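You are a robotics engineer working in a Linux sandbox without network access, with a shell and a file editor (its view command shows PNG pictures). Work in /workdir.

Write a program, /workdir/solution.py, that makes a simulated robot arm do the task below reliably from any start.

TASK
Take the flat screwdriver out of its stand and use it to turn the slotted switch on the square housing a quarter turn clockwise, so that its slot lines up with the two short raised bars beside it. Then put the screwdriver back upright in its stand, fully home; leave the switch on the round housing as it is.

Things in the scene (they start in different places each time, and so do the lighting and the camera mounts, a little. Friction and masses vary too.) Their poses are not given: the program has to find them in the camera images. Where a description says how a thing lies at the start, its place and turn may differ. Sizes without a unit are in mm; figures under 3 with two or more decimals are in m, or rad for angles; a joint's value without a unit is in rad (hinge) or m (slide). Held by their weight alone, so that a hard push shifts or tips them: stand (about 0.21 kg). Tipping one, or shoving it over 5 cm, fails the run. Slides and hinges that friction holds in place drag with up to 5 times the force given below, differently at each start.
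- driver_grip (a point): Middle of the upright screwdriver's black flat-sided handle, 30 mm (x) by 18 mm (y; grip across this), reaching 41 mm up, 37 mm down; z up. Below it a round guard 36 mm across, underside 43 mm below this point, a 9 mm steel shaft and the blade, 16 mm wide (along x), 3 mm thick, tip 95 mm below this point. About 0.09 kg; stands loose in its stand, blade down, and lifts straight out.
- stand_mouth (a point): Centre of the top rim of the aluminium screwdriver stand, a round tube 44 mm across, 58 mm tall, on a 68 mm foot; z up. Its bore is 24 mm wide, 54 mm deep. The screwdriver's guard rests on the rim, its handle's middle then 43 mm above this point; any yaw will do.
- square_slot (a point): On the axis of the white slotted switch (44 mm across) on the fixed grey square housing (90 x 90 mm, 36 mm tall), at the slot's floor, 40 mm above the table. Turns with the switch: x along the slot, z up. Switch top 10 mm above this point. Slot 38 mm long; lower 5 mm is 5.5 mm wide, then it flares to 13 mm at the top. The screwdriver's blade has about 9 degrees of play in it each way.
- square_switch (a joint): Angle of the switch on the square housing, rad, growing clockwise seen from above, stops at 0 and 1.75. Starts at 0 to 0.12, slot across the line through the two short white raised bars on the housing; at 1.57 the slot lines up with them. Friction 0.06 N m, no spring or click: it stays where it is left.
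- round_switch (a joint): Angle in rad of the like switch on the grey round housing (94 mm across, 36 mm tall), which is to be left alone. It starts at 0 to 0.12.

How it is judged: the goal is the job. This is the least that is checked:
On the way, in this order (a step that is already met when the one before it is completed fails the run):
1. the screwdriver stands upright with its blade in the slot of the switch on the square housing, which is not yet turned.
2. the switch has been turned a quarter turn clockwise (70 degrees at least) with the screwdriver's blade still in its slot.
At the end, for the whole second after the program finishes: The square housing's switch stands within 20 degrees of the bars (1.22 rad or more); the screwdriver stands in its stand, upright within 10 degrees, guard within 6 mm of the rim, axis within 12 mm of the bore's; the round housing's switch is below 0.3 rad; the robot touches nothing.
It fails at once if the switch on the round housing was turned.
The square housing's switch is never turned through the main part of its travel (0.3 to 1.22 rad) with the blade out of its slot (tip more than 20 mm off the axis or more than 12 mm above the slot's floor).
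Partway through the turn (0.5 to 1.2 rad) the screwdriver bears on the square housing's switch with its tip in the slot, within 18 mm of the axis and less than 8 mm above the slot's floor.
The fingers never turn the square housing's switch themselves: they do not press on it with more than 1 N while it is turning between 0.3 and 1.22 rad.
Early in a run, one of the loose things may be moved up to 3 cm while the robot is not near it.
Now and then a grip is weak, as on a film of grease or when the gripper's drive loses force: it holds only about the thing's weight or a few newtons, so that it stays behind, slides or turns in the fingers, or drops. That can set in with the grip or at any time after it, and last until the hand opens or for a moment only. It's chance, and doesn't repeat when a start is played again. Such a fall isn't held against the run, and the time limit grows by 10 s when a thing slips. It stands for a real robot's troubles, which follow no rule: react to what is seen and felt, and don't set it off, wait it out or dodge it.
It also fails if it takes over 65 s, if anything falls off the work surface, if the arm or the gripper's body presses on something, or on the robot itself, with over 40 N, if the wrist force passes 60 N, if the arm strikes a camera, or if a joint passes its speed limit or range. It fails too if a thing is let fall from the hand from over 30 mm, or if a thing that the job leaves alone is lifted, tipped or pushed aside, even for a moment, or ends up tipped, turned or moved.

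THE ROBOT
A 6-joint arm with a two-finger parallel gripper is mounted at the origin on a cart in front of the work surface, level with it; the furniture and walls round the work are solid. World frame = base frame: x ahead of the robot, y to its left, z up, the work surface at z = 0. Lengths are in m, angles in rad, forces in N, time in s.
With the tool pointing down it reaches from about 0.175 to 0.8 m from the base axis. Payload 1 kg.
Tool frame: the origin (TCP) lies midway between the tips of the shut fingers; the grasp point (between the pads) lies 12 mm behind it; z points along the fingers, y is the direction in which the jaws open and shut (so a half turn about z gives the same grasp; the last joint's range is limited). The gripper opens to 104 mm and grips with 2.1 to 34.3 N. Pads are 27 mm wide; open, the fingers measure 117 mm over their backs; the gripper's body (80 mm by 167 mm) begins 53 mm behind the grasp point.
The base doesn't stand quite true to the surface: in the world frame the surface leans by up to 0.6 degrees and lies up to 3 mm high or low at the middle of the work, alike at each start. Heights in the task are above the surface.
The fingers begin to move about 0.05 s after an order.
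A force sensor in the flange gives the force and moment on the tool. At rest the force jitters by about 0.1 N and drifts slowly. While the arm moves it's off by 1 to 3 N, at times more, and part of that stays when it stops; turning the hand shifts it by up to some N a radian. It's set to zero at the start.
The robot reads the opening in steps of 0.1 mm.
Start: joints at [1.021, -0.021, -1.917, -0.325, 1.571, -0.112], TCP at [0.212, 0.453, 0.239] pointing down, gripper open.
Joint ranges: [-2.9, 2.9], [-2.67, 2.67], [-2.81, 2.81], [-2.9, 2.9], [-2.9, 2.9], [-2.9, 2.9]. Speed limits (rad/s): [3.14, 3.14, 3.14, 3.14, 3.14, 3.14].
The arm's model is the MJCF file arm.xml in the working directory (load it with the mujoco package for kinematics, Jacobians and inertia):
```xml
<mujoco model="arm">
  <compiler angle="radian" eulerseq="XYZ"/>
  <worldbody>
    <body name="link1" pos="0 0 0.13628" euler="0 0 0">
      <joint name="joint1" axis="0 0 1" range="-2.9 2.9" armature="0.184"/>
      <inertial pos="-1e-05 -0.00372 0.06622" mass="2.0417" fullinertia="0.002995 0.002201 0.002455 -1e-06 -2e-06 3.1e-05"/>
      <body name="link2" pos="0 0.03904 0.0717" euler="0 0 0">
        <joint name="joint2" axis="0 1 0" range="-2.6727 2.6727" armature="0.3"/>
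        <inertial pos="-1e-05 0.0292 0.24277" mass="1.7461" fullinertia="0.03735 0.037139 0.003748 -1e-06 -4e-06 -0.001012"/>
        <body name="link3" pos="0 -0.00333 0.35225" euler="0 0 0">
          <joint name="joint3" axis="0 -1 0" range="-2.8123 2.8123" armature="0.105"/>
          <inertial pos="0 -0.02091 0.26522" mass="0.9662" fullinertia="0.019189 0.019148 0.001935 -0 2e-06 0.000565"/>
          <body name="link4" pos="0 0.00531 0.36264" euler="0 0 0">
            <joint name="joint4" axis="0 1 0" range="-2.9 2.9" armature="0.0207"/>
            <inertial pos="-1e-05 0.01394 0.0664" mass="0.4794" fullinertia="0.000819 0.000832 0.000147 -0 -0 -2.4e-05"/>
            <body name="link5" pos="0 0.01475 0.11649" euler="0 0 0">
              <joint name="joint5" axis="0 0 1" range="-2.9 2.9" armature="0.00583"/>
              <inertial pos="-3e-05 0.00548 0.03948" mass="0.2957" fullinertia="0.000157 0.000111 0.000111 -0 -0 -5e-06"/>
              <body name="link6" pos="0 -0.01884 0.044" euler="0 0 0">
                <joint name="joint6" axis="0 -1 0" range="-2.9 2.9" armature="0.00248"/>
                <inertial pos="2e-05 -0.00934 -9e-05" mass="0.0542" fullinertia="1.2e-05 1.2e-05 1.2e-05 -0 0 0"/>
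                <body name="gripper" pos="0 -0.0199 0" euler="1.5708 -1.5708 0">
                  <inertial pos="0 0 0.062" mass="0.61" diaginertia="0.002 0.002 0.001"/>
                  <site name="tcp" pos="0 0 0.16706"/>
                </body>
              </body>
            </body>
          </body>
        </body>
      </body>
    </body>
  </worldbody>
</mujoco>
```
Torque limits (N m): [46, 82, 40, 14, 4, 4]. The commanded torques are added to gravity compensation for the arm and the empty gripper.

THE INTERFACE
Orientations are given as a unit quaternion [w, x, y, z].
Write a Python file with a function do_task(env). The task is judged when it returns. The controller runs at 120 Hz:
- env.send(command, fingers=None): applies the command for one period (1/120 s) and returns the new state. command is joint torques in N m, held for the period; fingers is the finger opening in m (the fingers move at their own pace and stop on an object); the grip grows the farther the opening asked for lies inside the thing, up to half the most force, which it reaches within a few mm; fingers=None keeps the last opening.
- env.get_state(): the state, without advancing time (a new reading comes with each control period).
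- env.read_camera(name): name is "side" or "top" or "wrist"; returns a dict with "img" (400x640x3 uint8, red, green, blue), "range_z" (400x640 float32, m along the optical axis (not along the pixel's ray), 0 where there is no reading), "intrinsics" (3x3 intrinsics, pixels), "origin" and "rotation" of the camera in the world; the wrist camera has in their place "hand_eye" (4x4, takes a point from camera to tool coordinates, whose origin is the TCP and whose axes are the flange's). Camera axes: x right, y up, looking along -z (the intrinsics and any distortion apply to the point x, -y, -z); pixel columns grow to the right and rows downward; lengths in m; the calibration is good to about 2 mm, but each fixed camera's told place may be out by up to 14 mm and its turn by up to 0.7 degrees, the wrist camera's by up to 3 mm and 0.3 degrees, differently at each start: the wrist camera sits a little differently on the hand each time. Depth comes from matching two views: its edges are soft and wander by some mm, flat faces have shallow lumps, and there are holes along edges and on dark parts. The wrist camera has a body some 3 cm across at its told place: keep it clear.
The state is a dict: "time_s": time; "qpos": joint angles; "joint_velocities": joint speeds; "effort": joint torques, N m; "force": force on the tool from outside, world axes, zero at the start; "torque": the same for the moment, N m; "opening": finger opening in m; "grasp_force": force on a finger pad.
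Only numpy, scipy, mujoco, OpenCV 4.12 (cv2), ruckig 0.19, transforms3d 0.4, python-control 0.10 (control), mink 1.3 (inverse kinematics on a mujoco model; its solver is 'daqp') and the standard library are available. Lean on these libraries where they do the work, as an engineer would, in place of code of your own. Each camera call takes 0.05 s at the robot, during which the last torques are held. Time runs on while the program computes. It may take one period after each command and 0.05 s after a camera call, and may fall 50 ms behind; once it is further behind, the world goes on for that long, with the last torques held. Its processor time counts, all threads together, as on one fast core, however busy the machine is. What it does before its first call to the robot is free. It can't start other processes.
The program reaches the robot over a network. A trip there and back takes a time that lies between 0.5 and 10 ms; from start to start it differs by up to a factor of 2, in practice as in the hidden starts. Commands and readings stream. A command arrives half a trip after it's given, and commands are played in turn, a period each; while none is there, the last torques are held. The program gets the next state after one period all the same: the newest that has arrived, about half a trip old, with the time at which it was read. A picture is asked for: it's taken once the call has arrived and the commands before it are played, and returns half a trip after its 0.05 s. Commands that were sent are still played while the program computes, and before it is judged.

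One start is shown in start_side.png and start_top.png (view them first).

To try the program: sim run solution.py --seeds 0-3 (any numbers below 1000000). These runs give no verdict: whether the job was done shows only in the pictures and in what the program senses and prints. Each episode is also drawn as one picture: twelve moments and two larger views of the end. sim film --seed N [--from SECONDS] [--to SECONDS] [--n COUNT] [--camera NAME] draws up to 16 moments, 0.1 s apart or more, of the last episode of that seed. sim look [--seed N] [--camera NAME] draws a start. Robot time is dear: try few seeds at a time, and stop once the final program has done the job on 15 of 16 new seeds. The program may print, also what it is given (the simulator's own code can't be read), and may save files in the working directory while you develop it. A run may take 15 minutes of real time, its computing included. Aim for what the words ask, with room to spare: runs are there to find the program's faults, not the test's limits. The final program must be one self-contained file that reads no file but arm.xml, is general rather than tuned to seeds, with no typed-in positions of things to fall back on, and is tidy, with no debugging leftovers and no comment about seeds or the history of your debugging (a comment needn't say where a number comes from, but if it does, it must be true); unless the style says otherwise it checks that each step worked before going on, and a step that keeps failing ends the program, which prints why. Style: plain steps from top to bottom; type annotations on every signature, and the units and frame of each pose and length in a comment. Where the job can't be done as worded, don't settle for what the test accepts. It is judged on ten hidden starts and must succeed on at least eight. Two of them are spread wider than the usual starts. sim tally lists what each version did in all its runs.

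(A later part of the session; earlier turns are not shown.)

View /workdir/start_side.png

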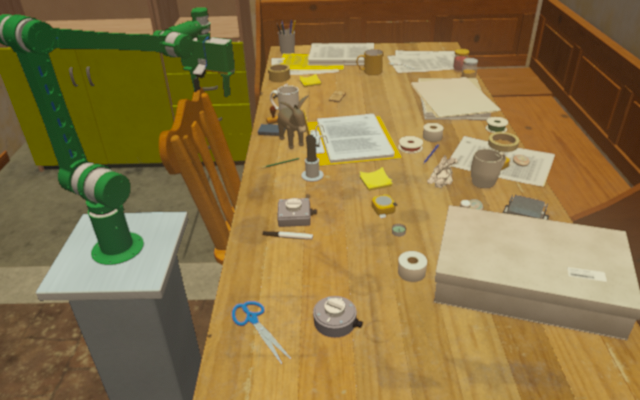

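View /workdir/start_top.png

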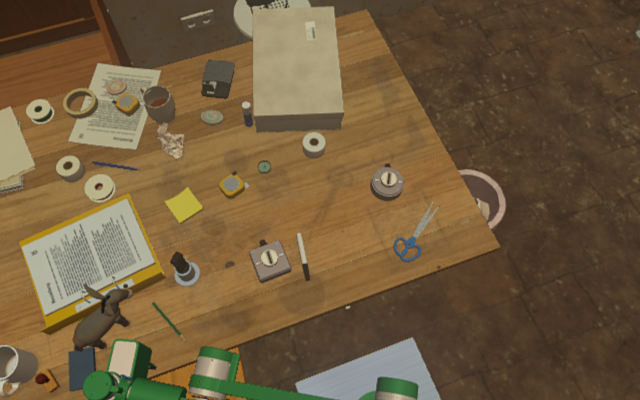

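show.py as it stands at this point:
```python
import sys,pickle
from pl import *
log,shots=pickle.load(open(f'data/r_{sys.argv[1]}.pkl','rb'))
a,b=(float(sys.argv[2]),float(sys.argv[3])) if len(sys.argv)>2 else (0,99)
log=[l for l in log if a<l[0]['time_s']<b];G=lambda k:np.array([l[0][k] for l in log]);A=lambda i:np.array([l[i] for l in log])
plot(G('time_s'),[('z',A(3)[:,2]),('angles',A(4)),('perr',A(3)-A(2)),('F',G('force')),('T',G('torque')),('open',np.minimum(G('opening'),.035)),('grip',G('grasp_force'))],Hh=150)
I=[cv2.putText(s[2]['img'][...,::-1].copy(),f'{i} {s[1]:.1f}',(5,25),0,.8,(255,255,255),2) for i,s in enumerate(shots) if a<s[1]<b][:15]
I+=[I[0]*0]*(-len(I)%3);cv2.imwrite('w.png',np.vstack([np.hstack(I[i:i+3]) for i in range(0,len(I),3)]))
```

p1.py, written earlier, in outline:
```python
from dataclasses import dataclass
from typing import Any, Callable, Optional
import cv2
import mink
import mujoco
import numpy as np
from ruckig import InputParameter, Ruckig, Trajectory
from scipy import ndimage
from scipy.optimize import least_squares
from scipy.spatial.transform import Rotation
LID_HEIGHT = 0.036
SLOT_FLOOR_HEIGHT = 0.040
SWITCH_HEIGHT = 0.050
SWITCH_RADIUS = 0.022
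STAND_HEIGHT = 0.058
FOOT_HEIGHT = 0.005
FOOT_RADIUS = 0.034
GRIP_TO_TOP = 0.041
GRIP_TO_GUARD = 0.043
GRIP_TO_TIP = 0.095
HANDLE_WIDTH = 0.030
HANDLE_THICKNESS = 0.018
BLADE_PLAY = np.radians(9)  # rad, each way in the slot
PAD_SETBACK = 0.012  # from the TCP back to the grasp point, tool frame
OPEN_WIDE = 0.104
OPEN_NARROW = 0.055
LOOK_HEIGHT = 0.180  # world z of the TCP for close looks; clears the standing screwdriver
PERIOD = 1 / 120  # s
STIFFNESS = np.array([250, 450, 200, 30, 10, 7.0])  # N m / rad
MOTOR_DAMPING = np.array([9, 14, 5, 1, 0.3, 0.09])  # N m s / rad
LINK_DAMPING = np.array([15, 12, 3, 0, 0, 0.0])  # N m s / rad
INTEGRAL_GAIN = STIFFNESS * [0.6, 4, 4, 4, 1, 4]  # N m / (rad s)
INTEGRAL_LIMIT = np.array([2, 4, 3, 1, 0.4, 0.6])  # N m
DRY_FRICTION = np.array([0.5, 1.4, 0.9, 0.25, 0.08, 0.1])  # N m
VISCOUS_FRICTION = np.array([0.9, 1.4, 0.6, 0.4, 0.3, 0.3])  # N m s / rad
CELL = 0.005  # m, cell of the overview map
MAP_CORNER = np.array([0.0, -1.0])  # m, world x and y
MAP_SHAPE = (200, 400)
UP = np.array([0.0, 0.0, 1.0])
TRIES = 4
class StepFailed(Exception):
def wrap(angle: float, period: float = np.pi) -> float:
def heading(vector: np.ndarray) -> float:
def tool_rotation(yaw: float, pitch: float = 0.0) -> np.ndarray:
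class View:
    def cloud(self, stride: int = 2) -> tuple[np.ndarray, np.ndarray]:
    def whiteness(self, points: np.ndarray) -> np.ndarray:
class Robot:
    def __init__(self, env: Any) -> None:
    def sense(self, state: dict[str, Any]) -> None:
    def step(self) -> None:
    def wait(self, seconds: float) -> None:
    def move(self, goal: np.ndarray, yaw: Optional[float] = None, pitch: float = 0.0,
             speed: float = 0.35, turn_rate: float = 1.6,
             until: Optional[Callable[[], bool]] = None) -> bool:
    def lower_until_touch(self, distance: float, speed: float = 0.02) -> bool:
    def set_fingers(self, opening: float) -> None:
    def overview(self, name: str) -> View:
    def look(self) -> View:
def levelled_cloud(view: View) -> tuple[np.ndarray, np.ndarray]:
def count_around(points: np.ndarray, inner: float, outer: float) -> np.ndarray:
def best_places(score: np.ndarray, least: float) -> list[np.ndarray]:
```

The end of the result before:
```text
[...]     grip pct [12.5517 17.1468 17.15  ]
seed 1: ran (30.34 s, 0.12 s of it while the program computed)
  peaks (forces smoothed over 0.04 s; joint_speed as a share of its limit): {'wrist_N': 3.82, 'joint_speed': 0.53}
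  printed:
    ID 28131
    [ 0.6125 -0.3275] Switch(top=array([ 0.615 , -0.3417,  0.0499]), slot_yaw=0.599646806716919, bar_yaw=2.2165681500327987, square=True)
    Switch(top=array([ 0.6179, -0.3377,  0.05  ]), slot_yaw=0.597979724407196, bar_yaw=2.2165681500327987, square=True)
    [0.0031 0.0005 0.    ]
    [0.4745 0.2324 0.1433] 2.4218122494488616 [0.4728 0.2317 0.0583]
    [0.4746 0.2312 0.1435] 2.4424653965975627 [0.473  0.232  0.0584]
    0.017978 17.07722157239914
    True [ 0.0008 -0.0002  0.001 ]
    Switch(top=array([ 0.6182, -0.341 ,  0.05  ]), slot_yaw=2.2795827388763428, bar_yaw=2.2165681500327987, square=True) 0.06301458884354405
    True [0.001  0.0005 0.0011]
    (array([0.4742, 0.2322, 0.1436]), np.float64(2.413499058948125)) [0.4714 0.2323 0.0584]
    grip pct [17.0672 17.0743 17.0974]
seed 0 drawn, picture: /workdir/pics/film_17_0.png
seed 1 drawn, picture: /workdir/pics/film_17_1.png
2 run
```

```bash
cd /workdir; python show.py 14472
```

View /workdir/m.png

View /workdir/w.png

View /workdir/pics/film_17_0.png

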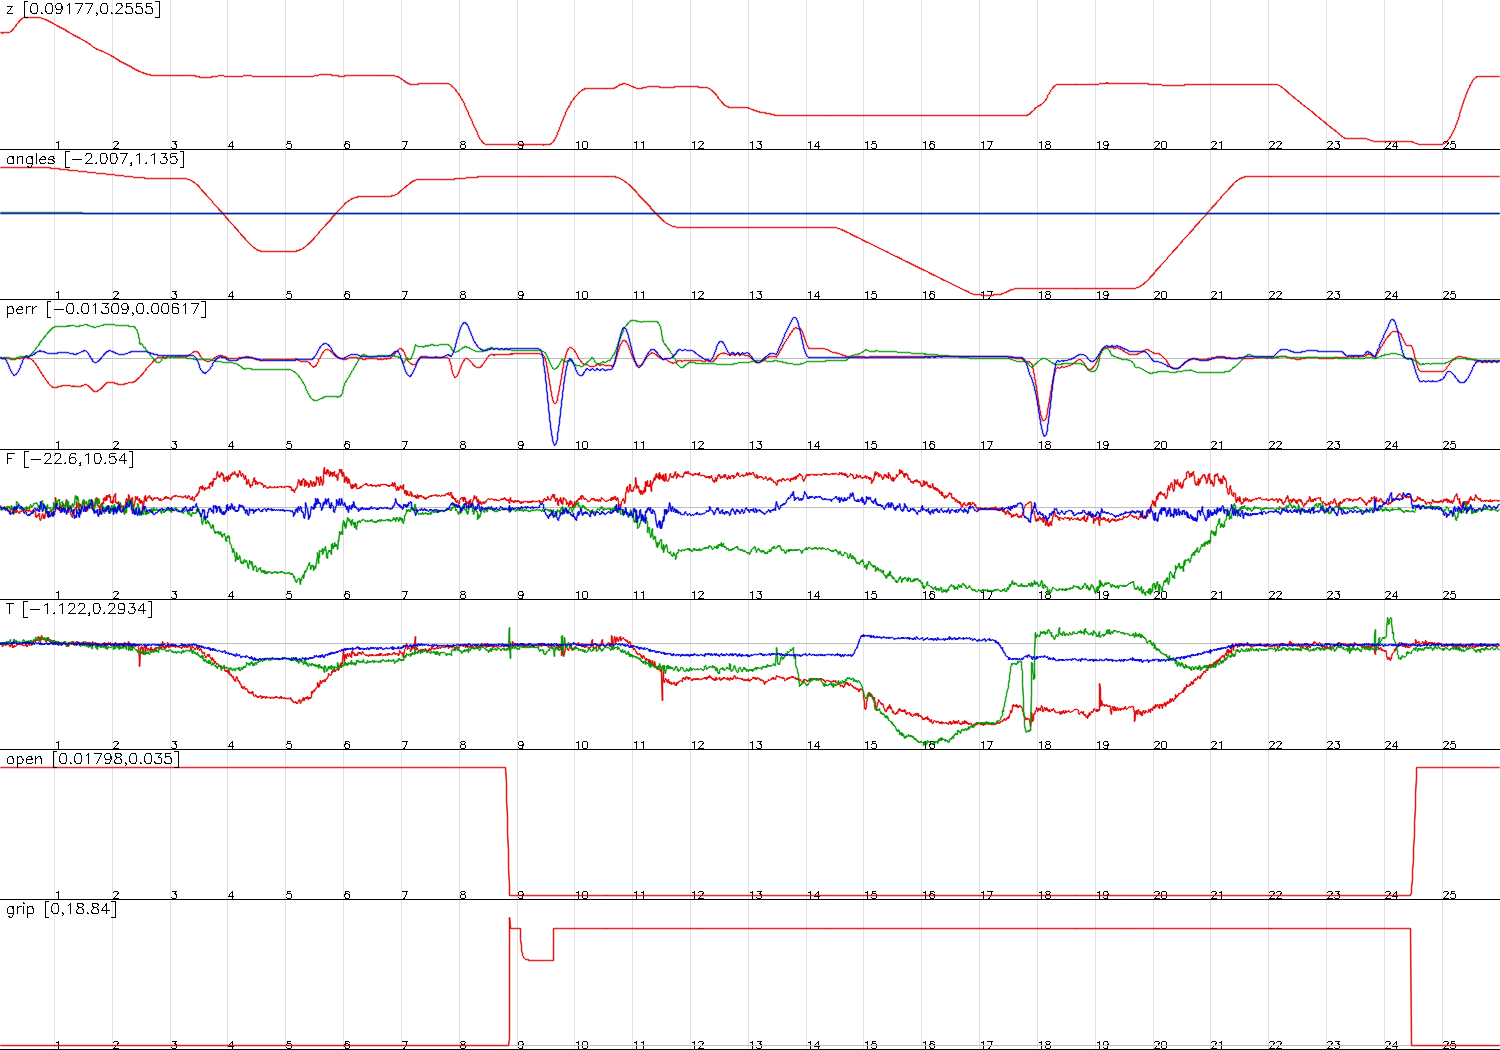

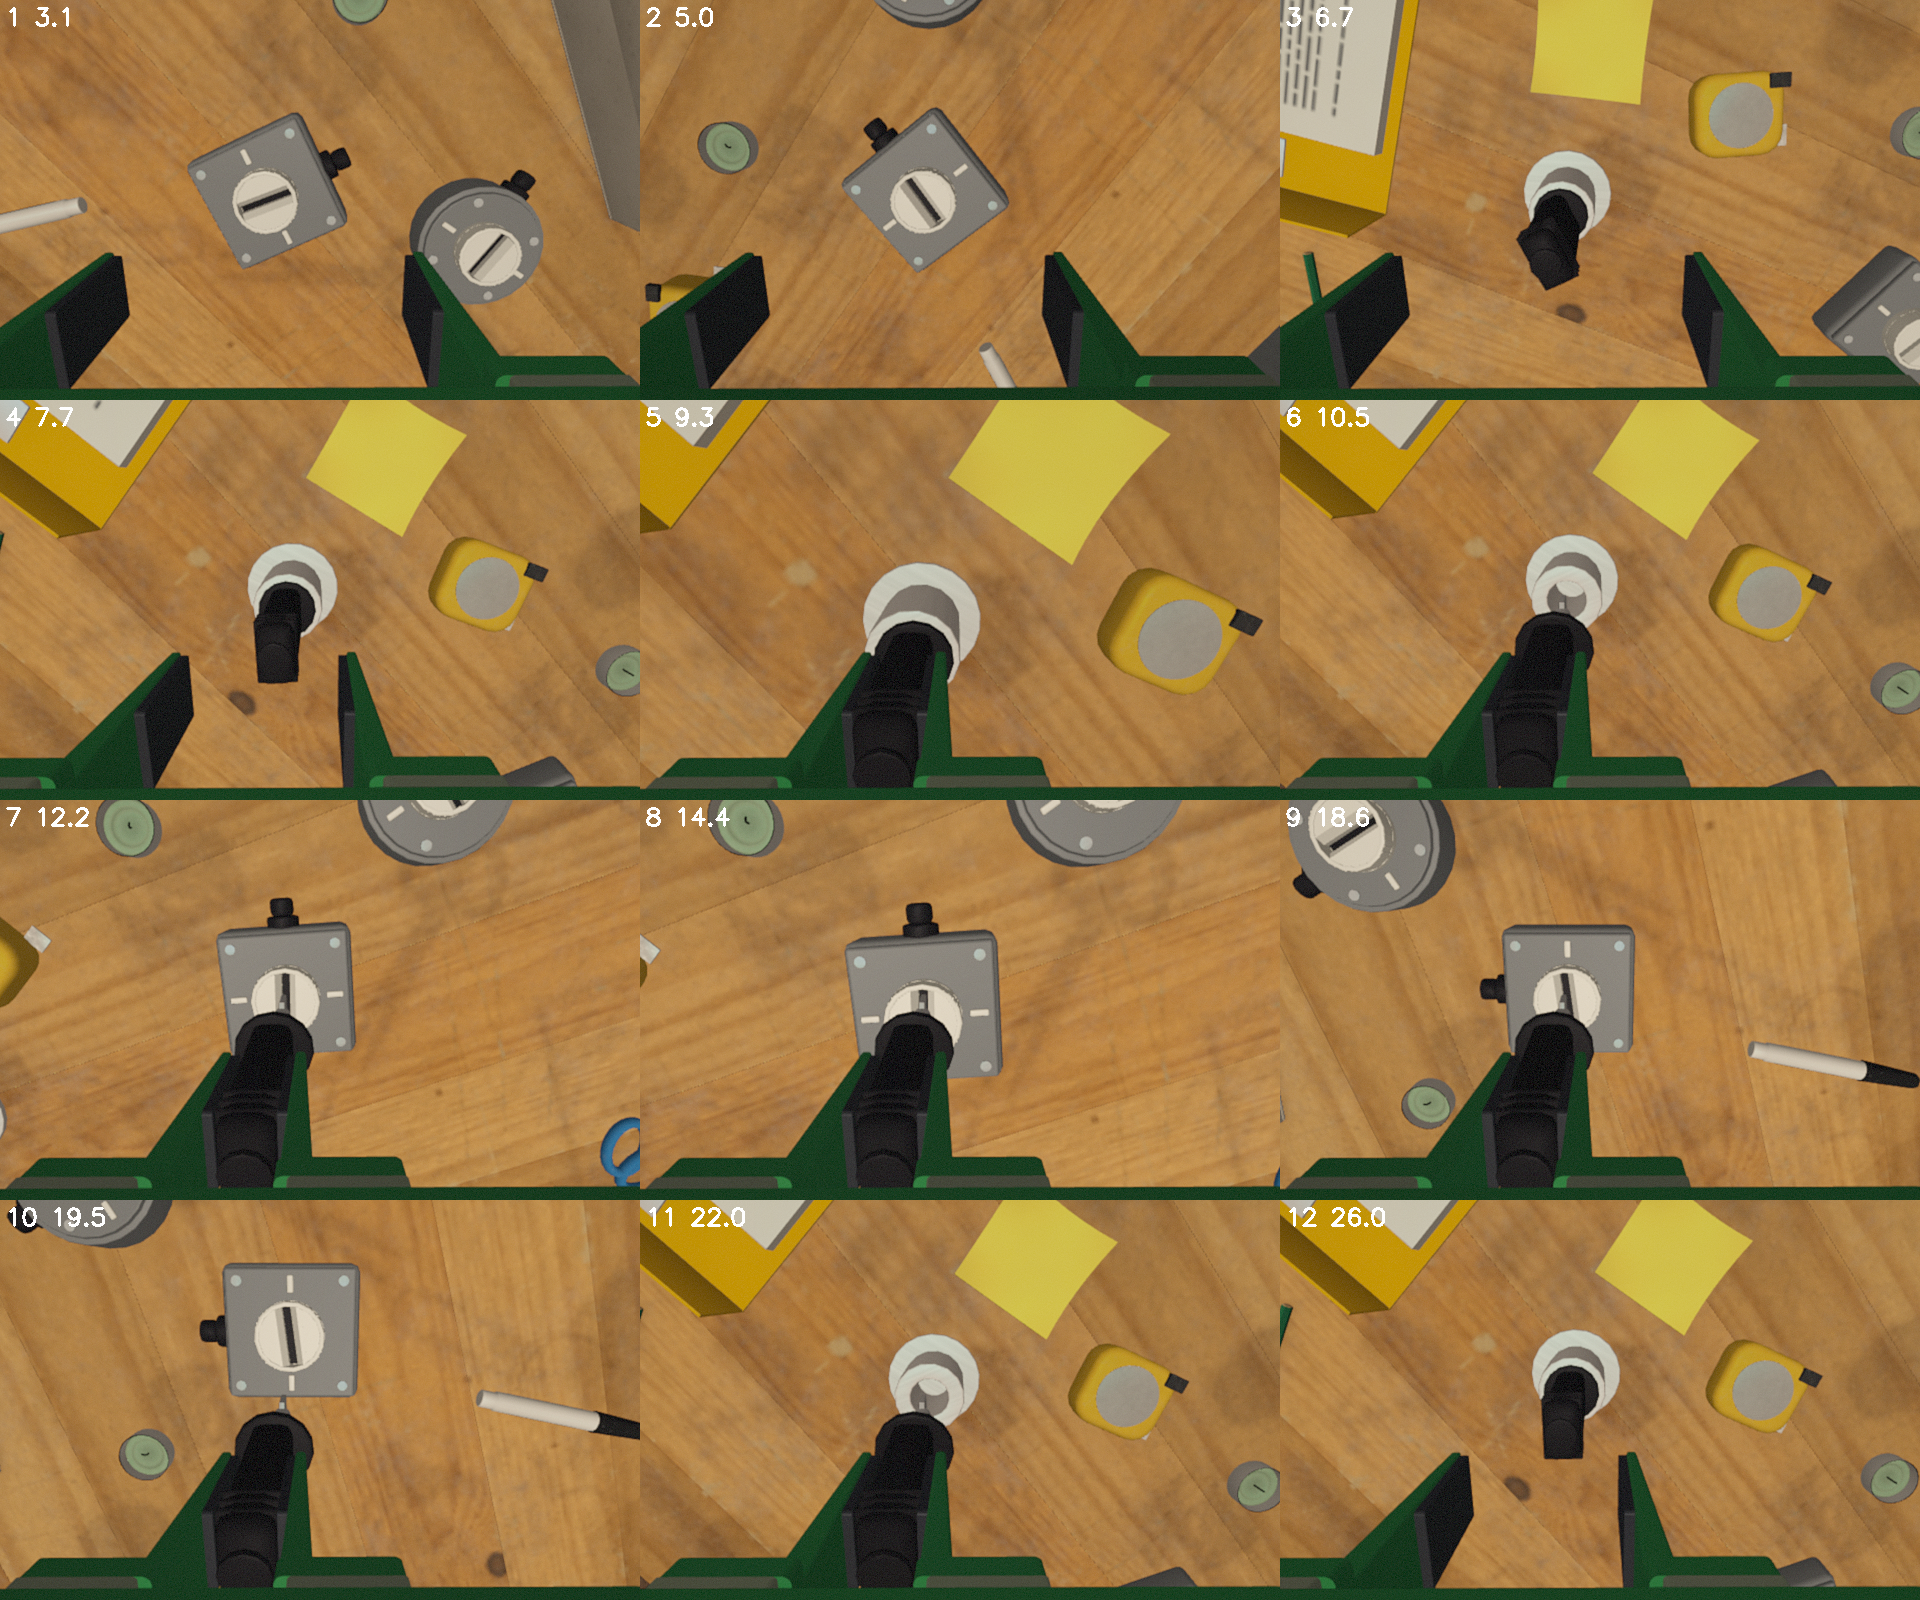

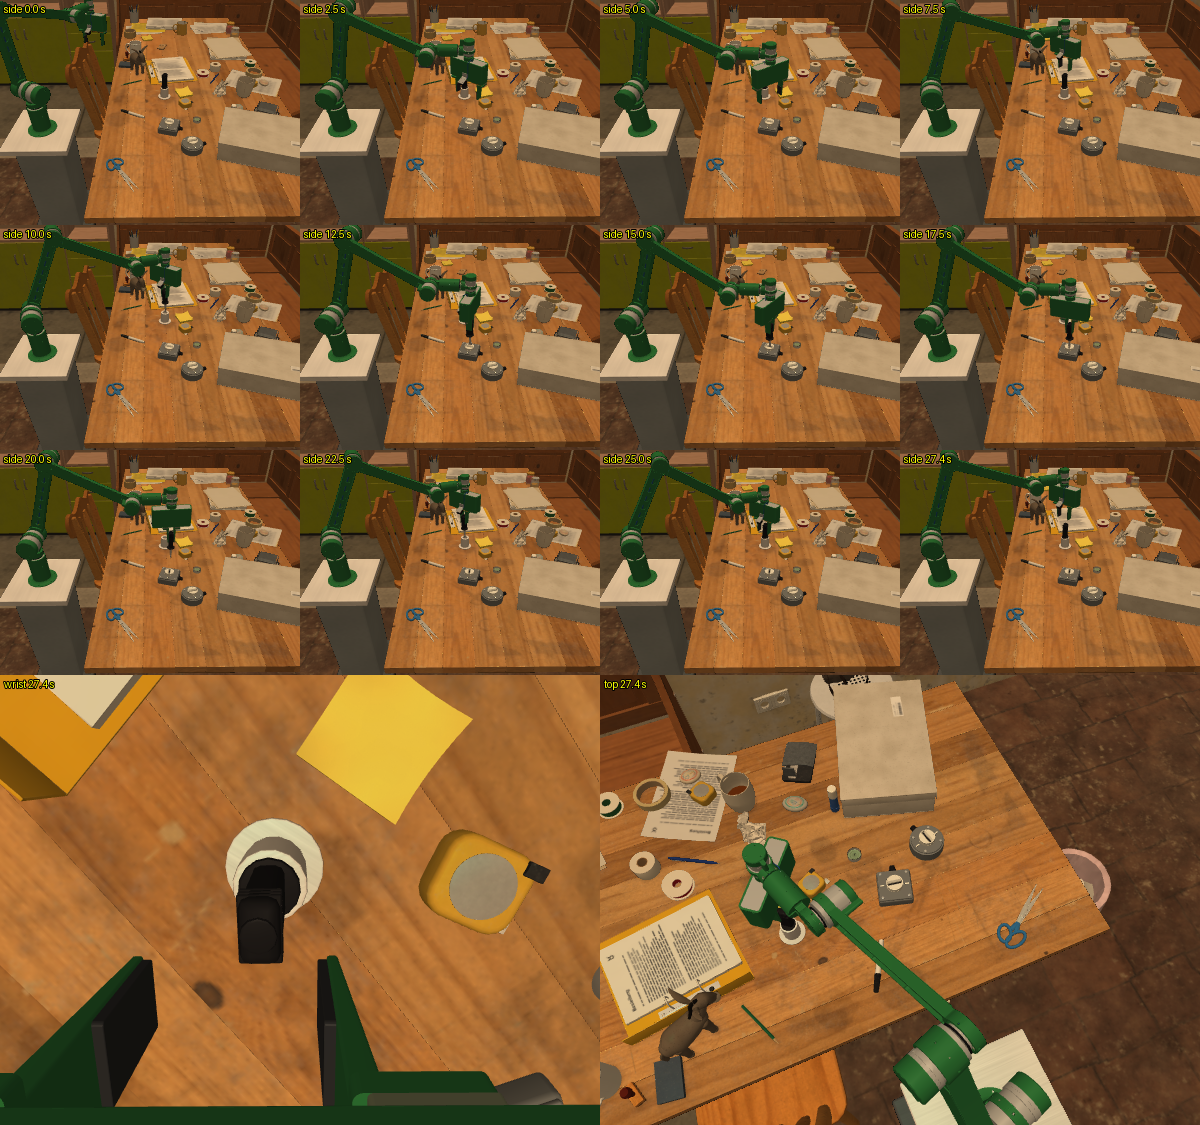

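```bash
cd /workdir; cat > fr.py <<'E'
from p1 import *
import pickle,glob,matplotlib.pyplot as P
np.set_printoptions(precision=3,suppress=True)
m=mujoco.MjModel.from_xml_path('arm.xml');d=mujoco.MjData(m)
f,ax=P.subplots(3,6,figsize=(20,13))
for n,fn in enumerate(sorted(glob.glob('data/r_*'))):
    log,shots=pickle.load(open(fn,'rb'));G=lambda k:np.array([l[0][k] for l in log[5:]])
    t,q,e=G('time_s'),G('qpos'),G('effort');v=ndimage.gaussian_filter1d(np.gradient(q,t,axis=0),3,axis=0);a=np.gradient(v,t,axis=0);g=[];T=[]
    for i in range(len(t)):
        d.qpos[:]=q[i];d.qvel[:]=v[i];d.qacc[:]=a[i];mujoco.mj_inverse(m,d);T.append(d.qfrc_inverse.copy())
    T=np.array(T);r=ndimage.gaussian_filter1d(e,3,axis=0)-T
    for j in range(6):
        k=abs(v[:,j])>.03;s=np.sign(v[k,j]);A=np.c_[s,s*abs(T[k,j]),v[k,j],T[k,j]]
        if k.sum()>10:print(j,np.linalg.lstsq(A,r[k,j],rcond=None)[0],abs(T[k,j]).mean())
        ax[0,j].scatter(v[:,j],r[:,j],c=abs(T[:,j]),s=2)
    for j,i in enumerate((5,6,7,9,10,11)):
        _,_,c,p,R,sh,_=shots[i];H=c['hand_eye'];X,gr=View(c['img'],c['range_z'],c['intrinsics'],H[:3,3]+sh,H[:3,:3]).cloud(1)
        k=(abs(X[:,1])<.006)&(X[:,2]<.095);A=ax[1+n,j];A.scatter(X[k,0],-X[k,2],s=1,c=gr[k]);A.set_xlim(-.035,.035);A.set_ylim(-.095,.07);A.grid()
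P.tight_layout();P.savefig('m.png')
E
python fr.py
```

View /workdir/m.png

```text
0 [ 0.544  0.068  0.171 -0.167] 0.4625640373494826
1 [0.474 0.116 1.286 0.015] 12.780457510416728
2 [ 0.45   0.084 -0.428  0.025] 8.644591550191743
3 [ 0.139  0.104 -0.165 -0.001] 1.8096618811379277
4 [-0.01   0.55   0.231  0.585] 0.020359286285232453
5 [ 0.118 -3.898 -0.005 -1.659] 0.0047627318418839645
0 [ 0.615  0.051  0.018 -0.14 ] 0.3380390558208276
1 [0.961 0.094 0.107 0.013] 11.107738352667035
2 [0.861 0.022 0.159 0.024] 8.558614321786346
3 [ 0.126  0.095 -0.131  0.024] 1.8067778111198312
4 [ 0.006 -0.001  0.119 -0.382] 0.01758136971187425
5 [ 0.076 -1.328  0.003 -1.059] 0.0035218831539063603
```

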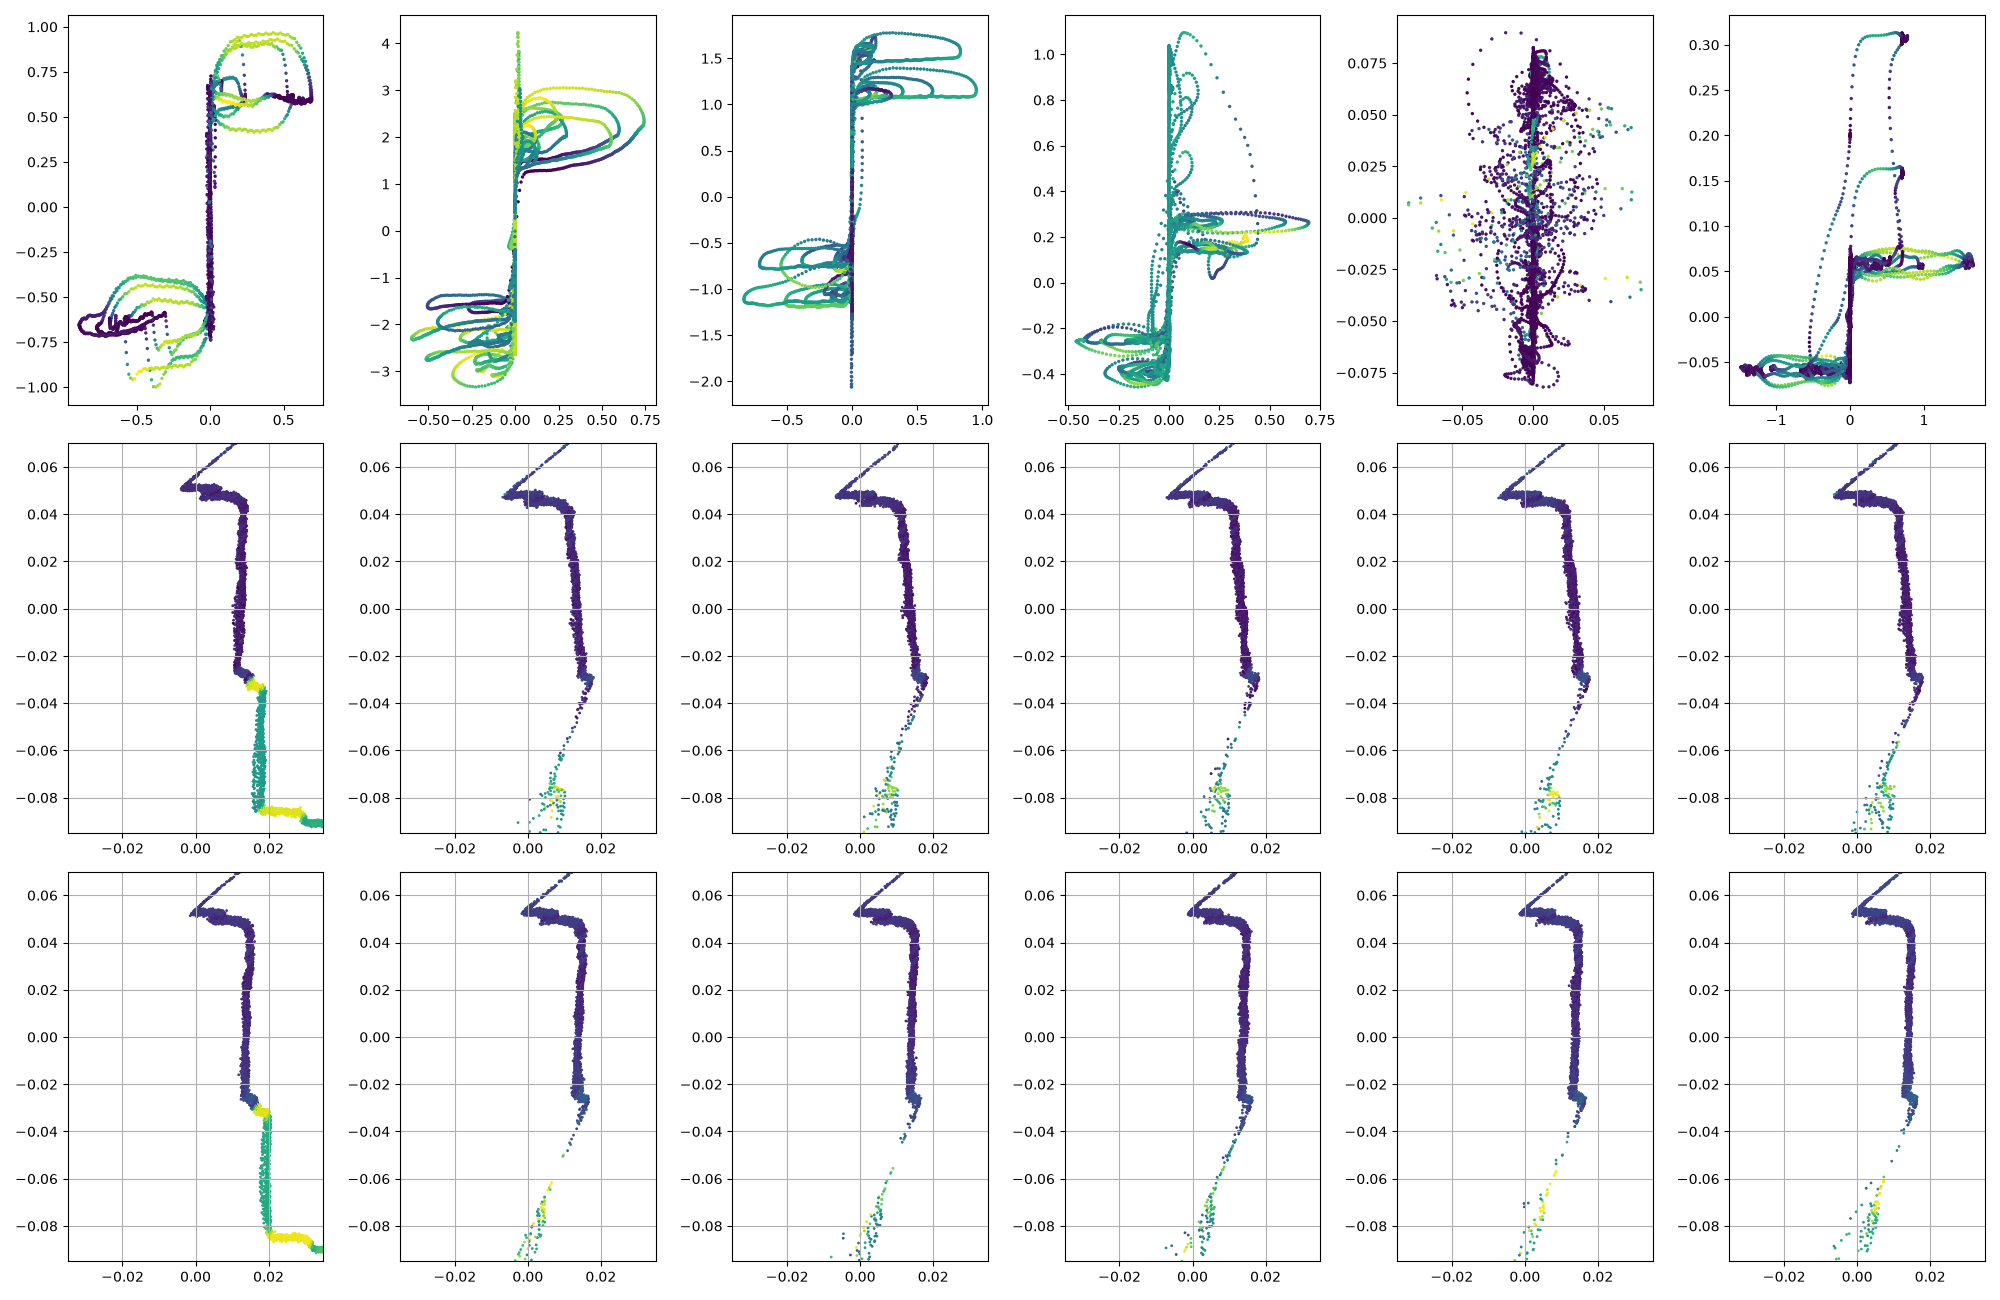

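```bash
cd /workdir; python - <<'E'
from p1 import *
import pickle,glob
np.set_printoptions(precision=1,suppress=True,linewidth=200)
for fn in sorted(glob.glob('data/r_*')):
    log,shots=pickle.load(open(fn,'rb'))
    for i in(5,6):
        _,_,c,p,R,sh,_=shots[i];H=c['hand_eye'];X,gr=View(c['img'],c['range_z'],c['intrinsics'],H[:3,3]+sh,H[:3,:3]).cloud(1)
        X=X[(abs(X[:,1])<.005)&(abs(X[:,0])<.04)]
        print(np.array([np.median(X[abs(X[:,2]-z)<.0025,0]) for z in np.arange(-.045,.026,.005)])*1e3, 'pitch',np.degrees(R[2,0]).round(2),'z',p[2].round(4))
    _,_,c,p,R,sh,_=shots[4];H=c['hand_eye'];v=View(c['img'],c['range_z'],c['intrinsics'],p+R@(H[:3,3]+sh),R@H[:3,:3]);m=find_stand(v,p);X=(v.cloud(1)[0]-m)@R
    X=X[(abs(X[:,1])<.003)&(X[:,2]<-.07)&(X[:,2]>-.1)]
    print('top',np.array([np.median(-X[abs(X[:,0]-x)<.001,2]) for x in np.arange(-.016,.0181,.002)])*1e3)
c=shots[0][2];v=View(c['img'],c['range_z'],c['intrinsics'],c['origin'],Rotation.from_quat(c['rotation'],scalar_first=True).as_matrix());P,_=levelled_cloud(v);k=distance_from(P,[.47,.5])<.1;print(np.sort(P[k,2])[-20:]*1e3)
E
```

```text
[11.7 13.1 13.  13.  12.7 12.7 13.1 12.9 12.8 12.5 12.3 12.6 12.3 12.  12.1] pitch 0.28 z 0.092
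[ 6.6 11.1 11.3 11.6 12.1 12.7 13.1 13.2 13.3 13.6 14.  14.1 14.4 14.9 15.1] pitch -0.35 z 0.1637
top [ nan 73.4 75.9 79.8 81.  82.1 83.5 83.6 83.6 83.5 83.7 83.6 83.  80.5 80.3 79.3 76.4 72.8]
[14.4 14.9 14.9 15.  14.6 14.2 13.9 14.  14.1 14.  13.8 13.6 13.6 13.6 14.6] pitch 0.14 z 0.0905
[14.5 14.8 14.8 15.  14.7 14.4 14.3 14.4 14.2 13.9 13.5 13.5 13.7 13.7 14.6] pitch -0.06 z 0.1636
top [71.7 76.3 79.8 81.2 82.4 83.9 84.7 84.5 84.5 84.6 84.7 84.3 82.6 81.5 80.7 79.7 76.   nan]
[160.2 161.  161.3 161.7 161.8 162.6 162.6 162.7 162.8 162.9 163.3 163.9 163.9 164.  164.8 164.8 165.3 166.2 166.7 169.1]
numpy/_core/fromnumeric.py:3860: RuntimeWarning: Mean of empty slice.
  return _methods._mean(a, axis=axis, dtype=dtype,
numpy/_core/_methods.py:144: RuntimeWarning: invalid value encountered in scalar divide
  ret = ret.dtype.type(ret / rcount)
```

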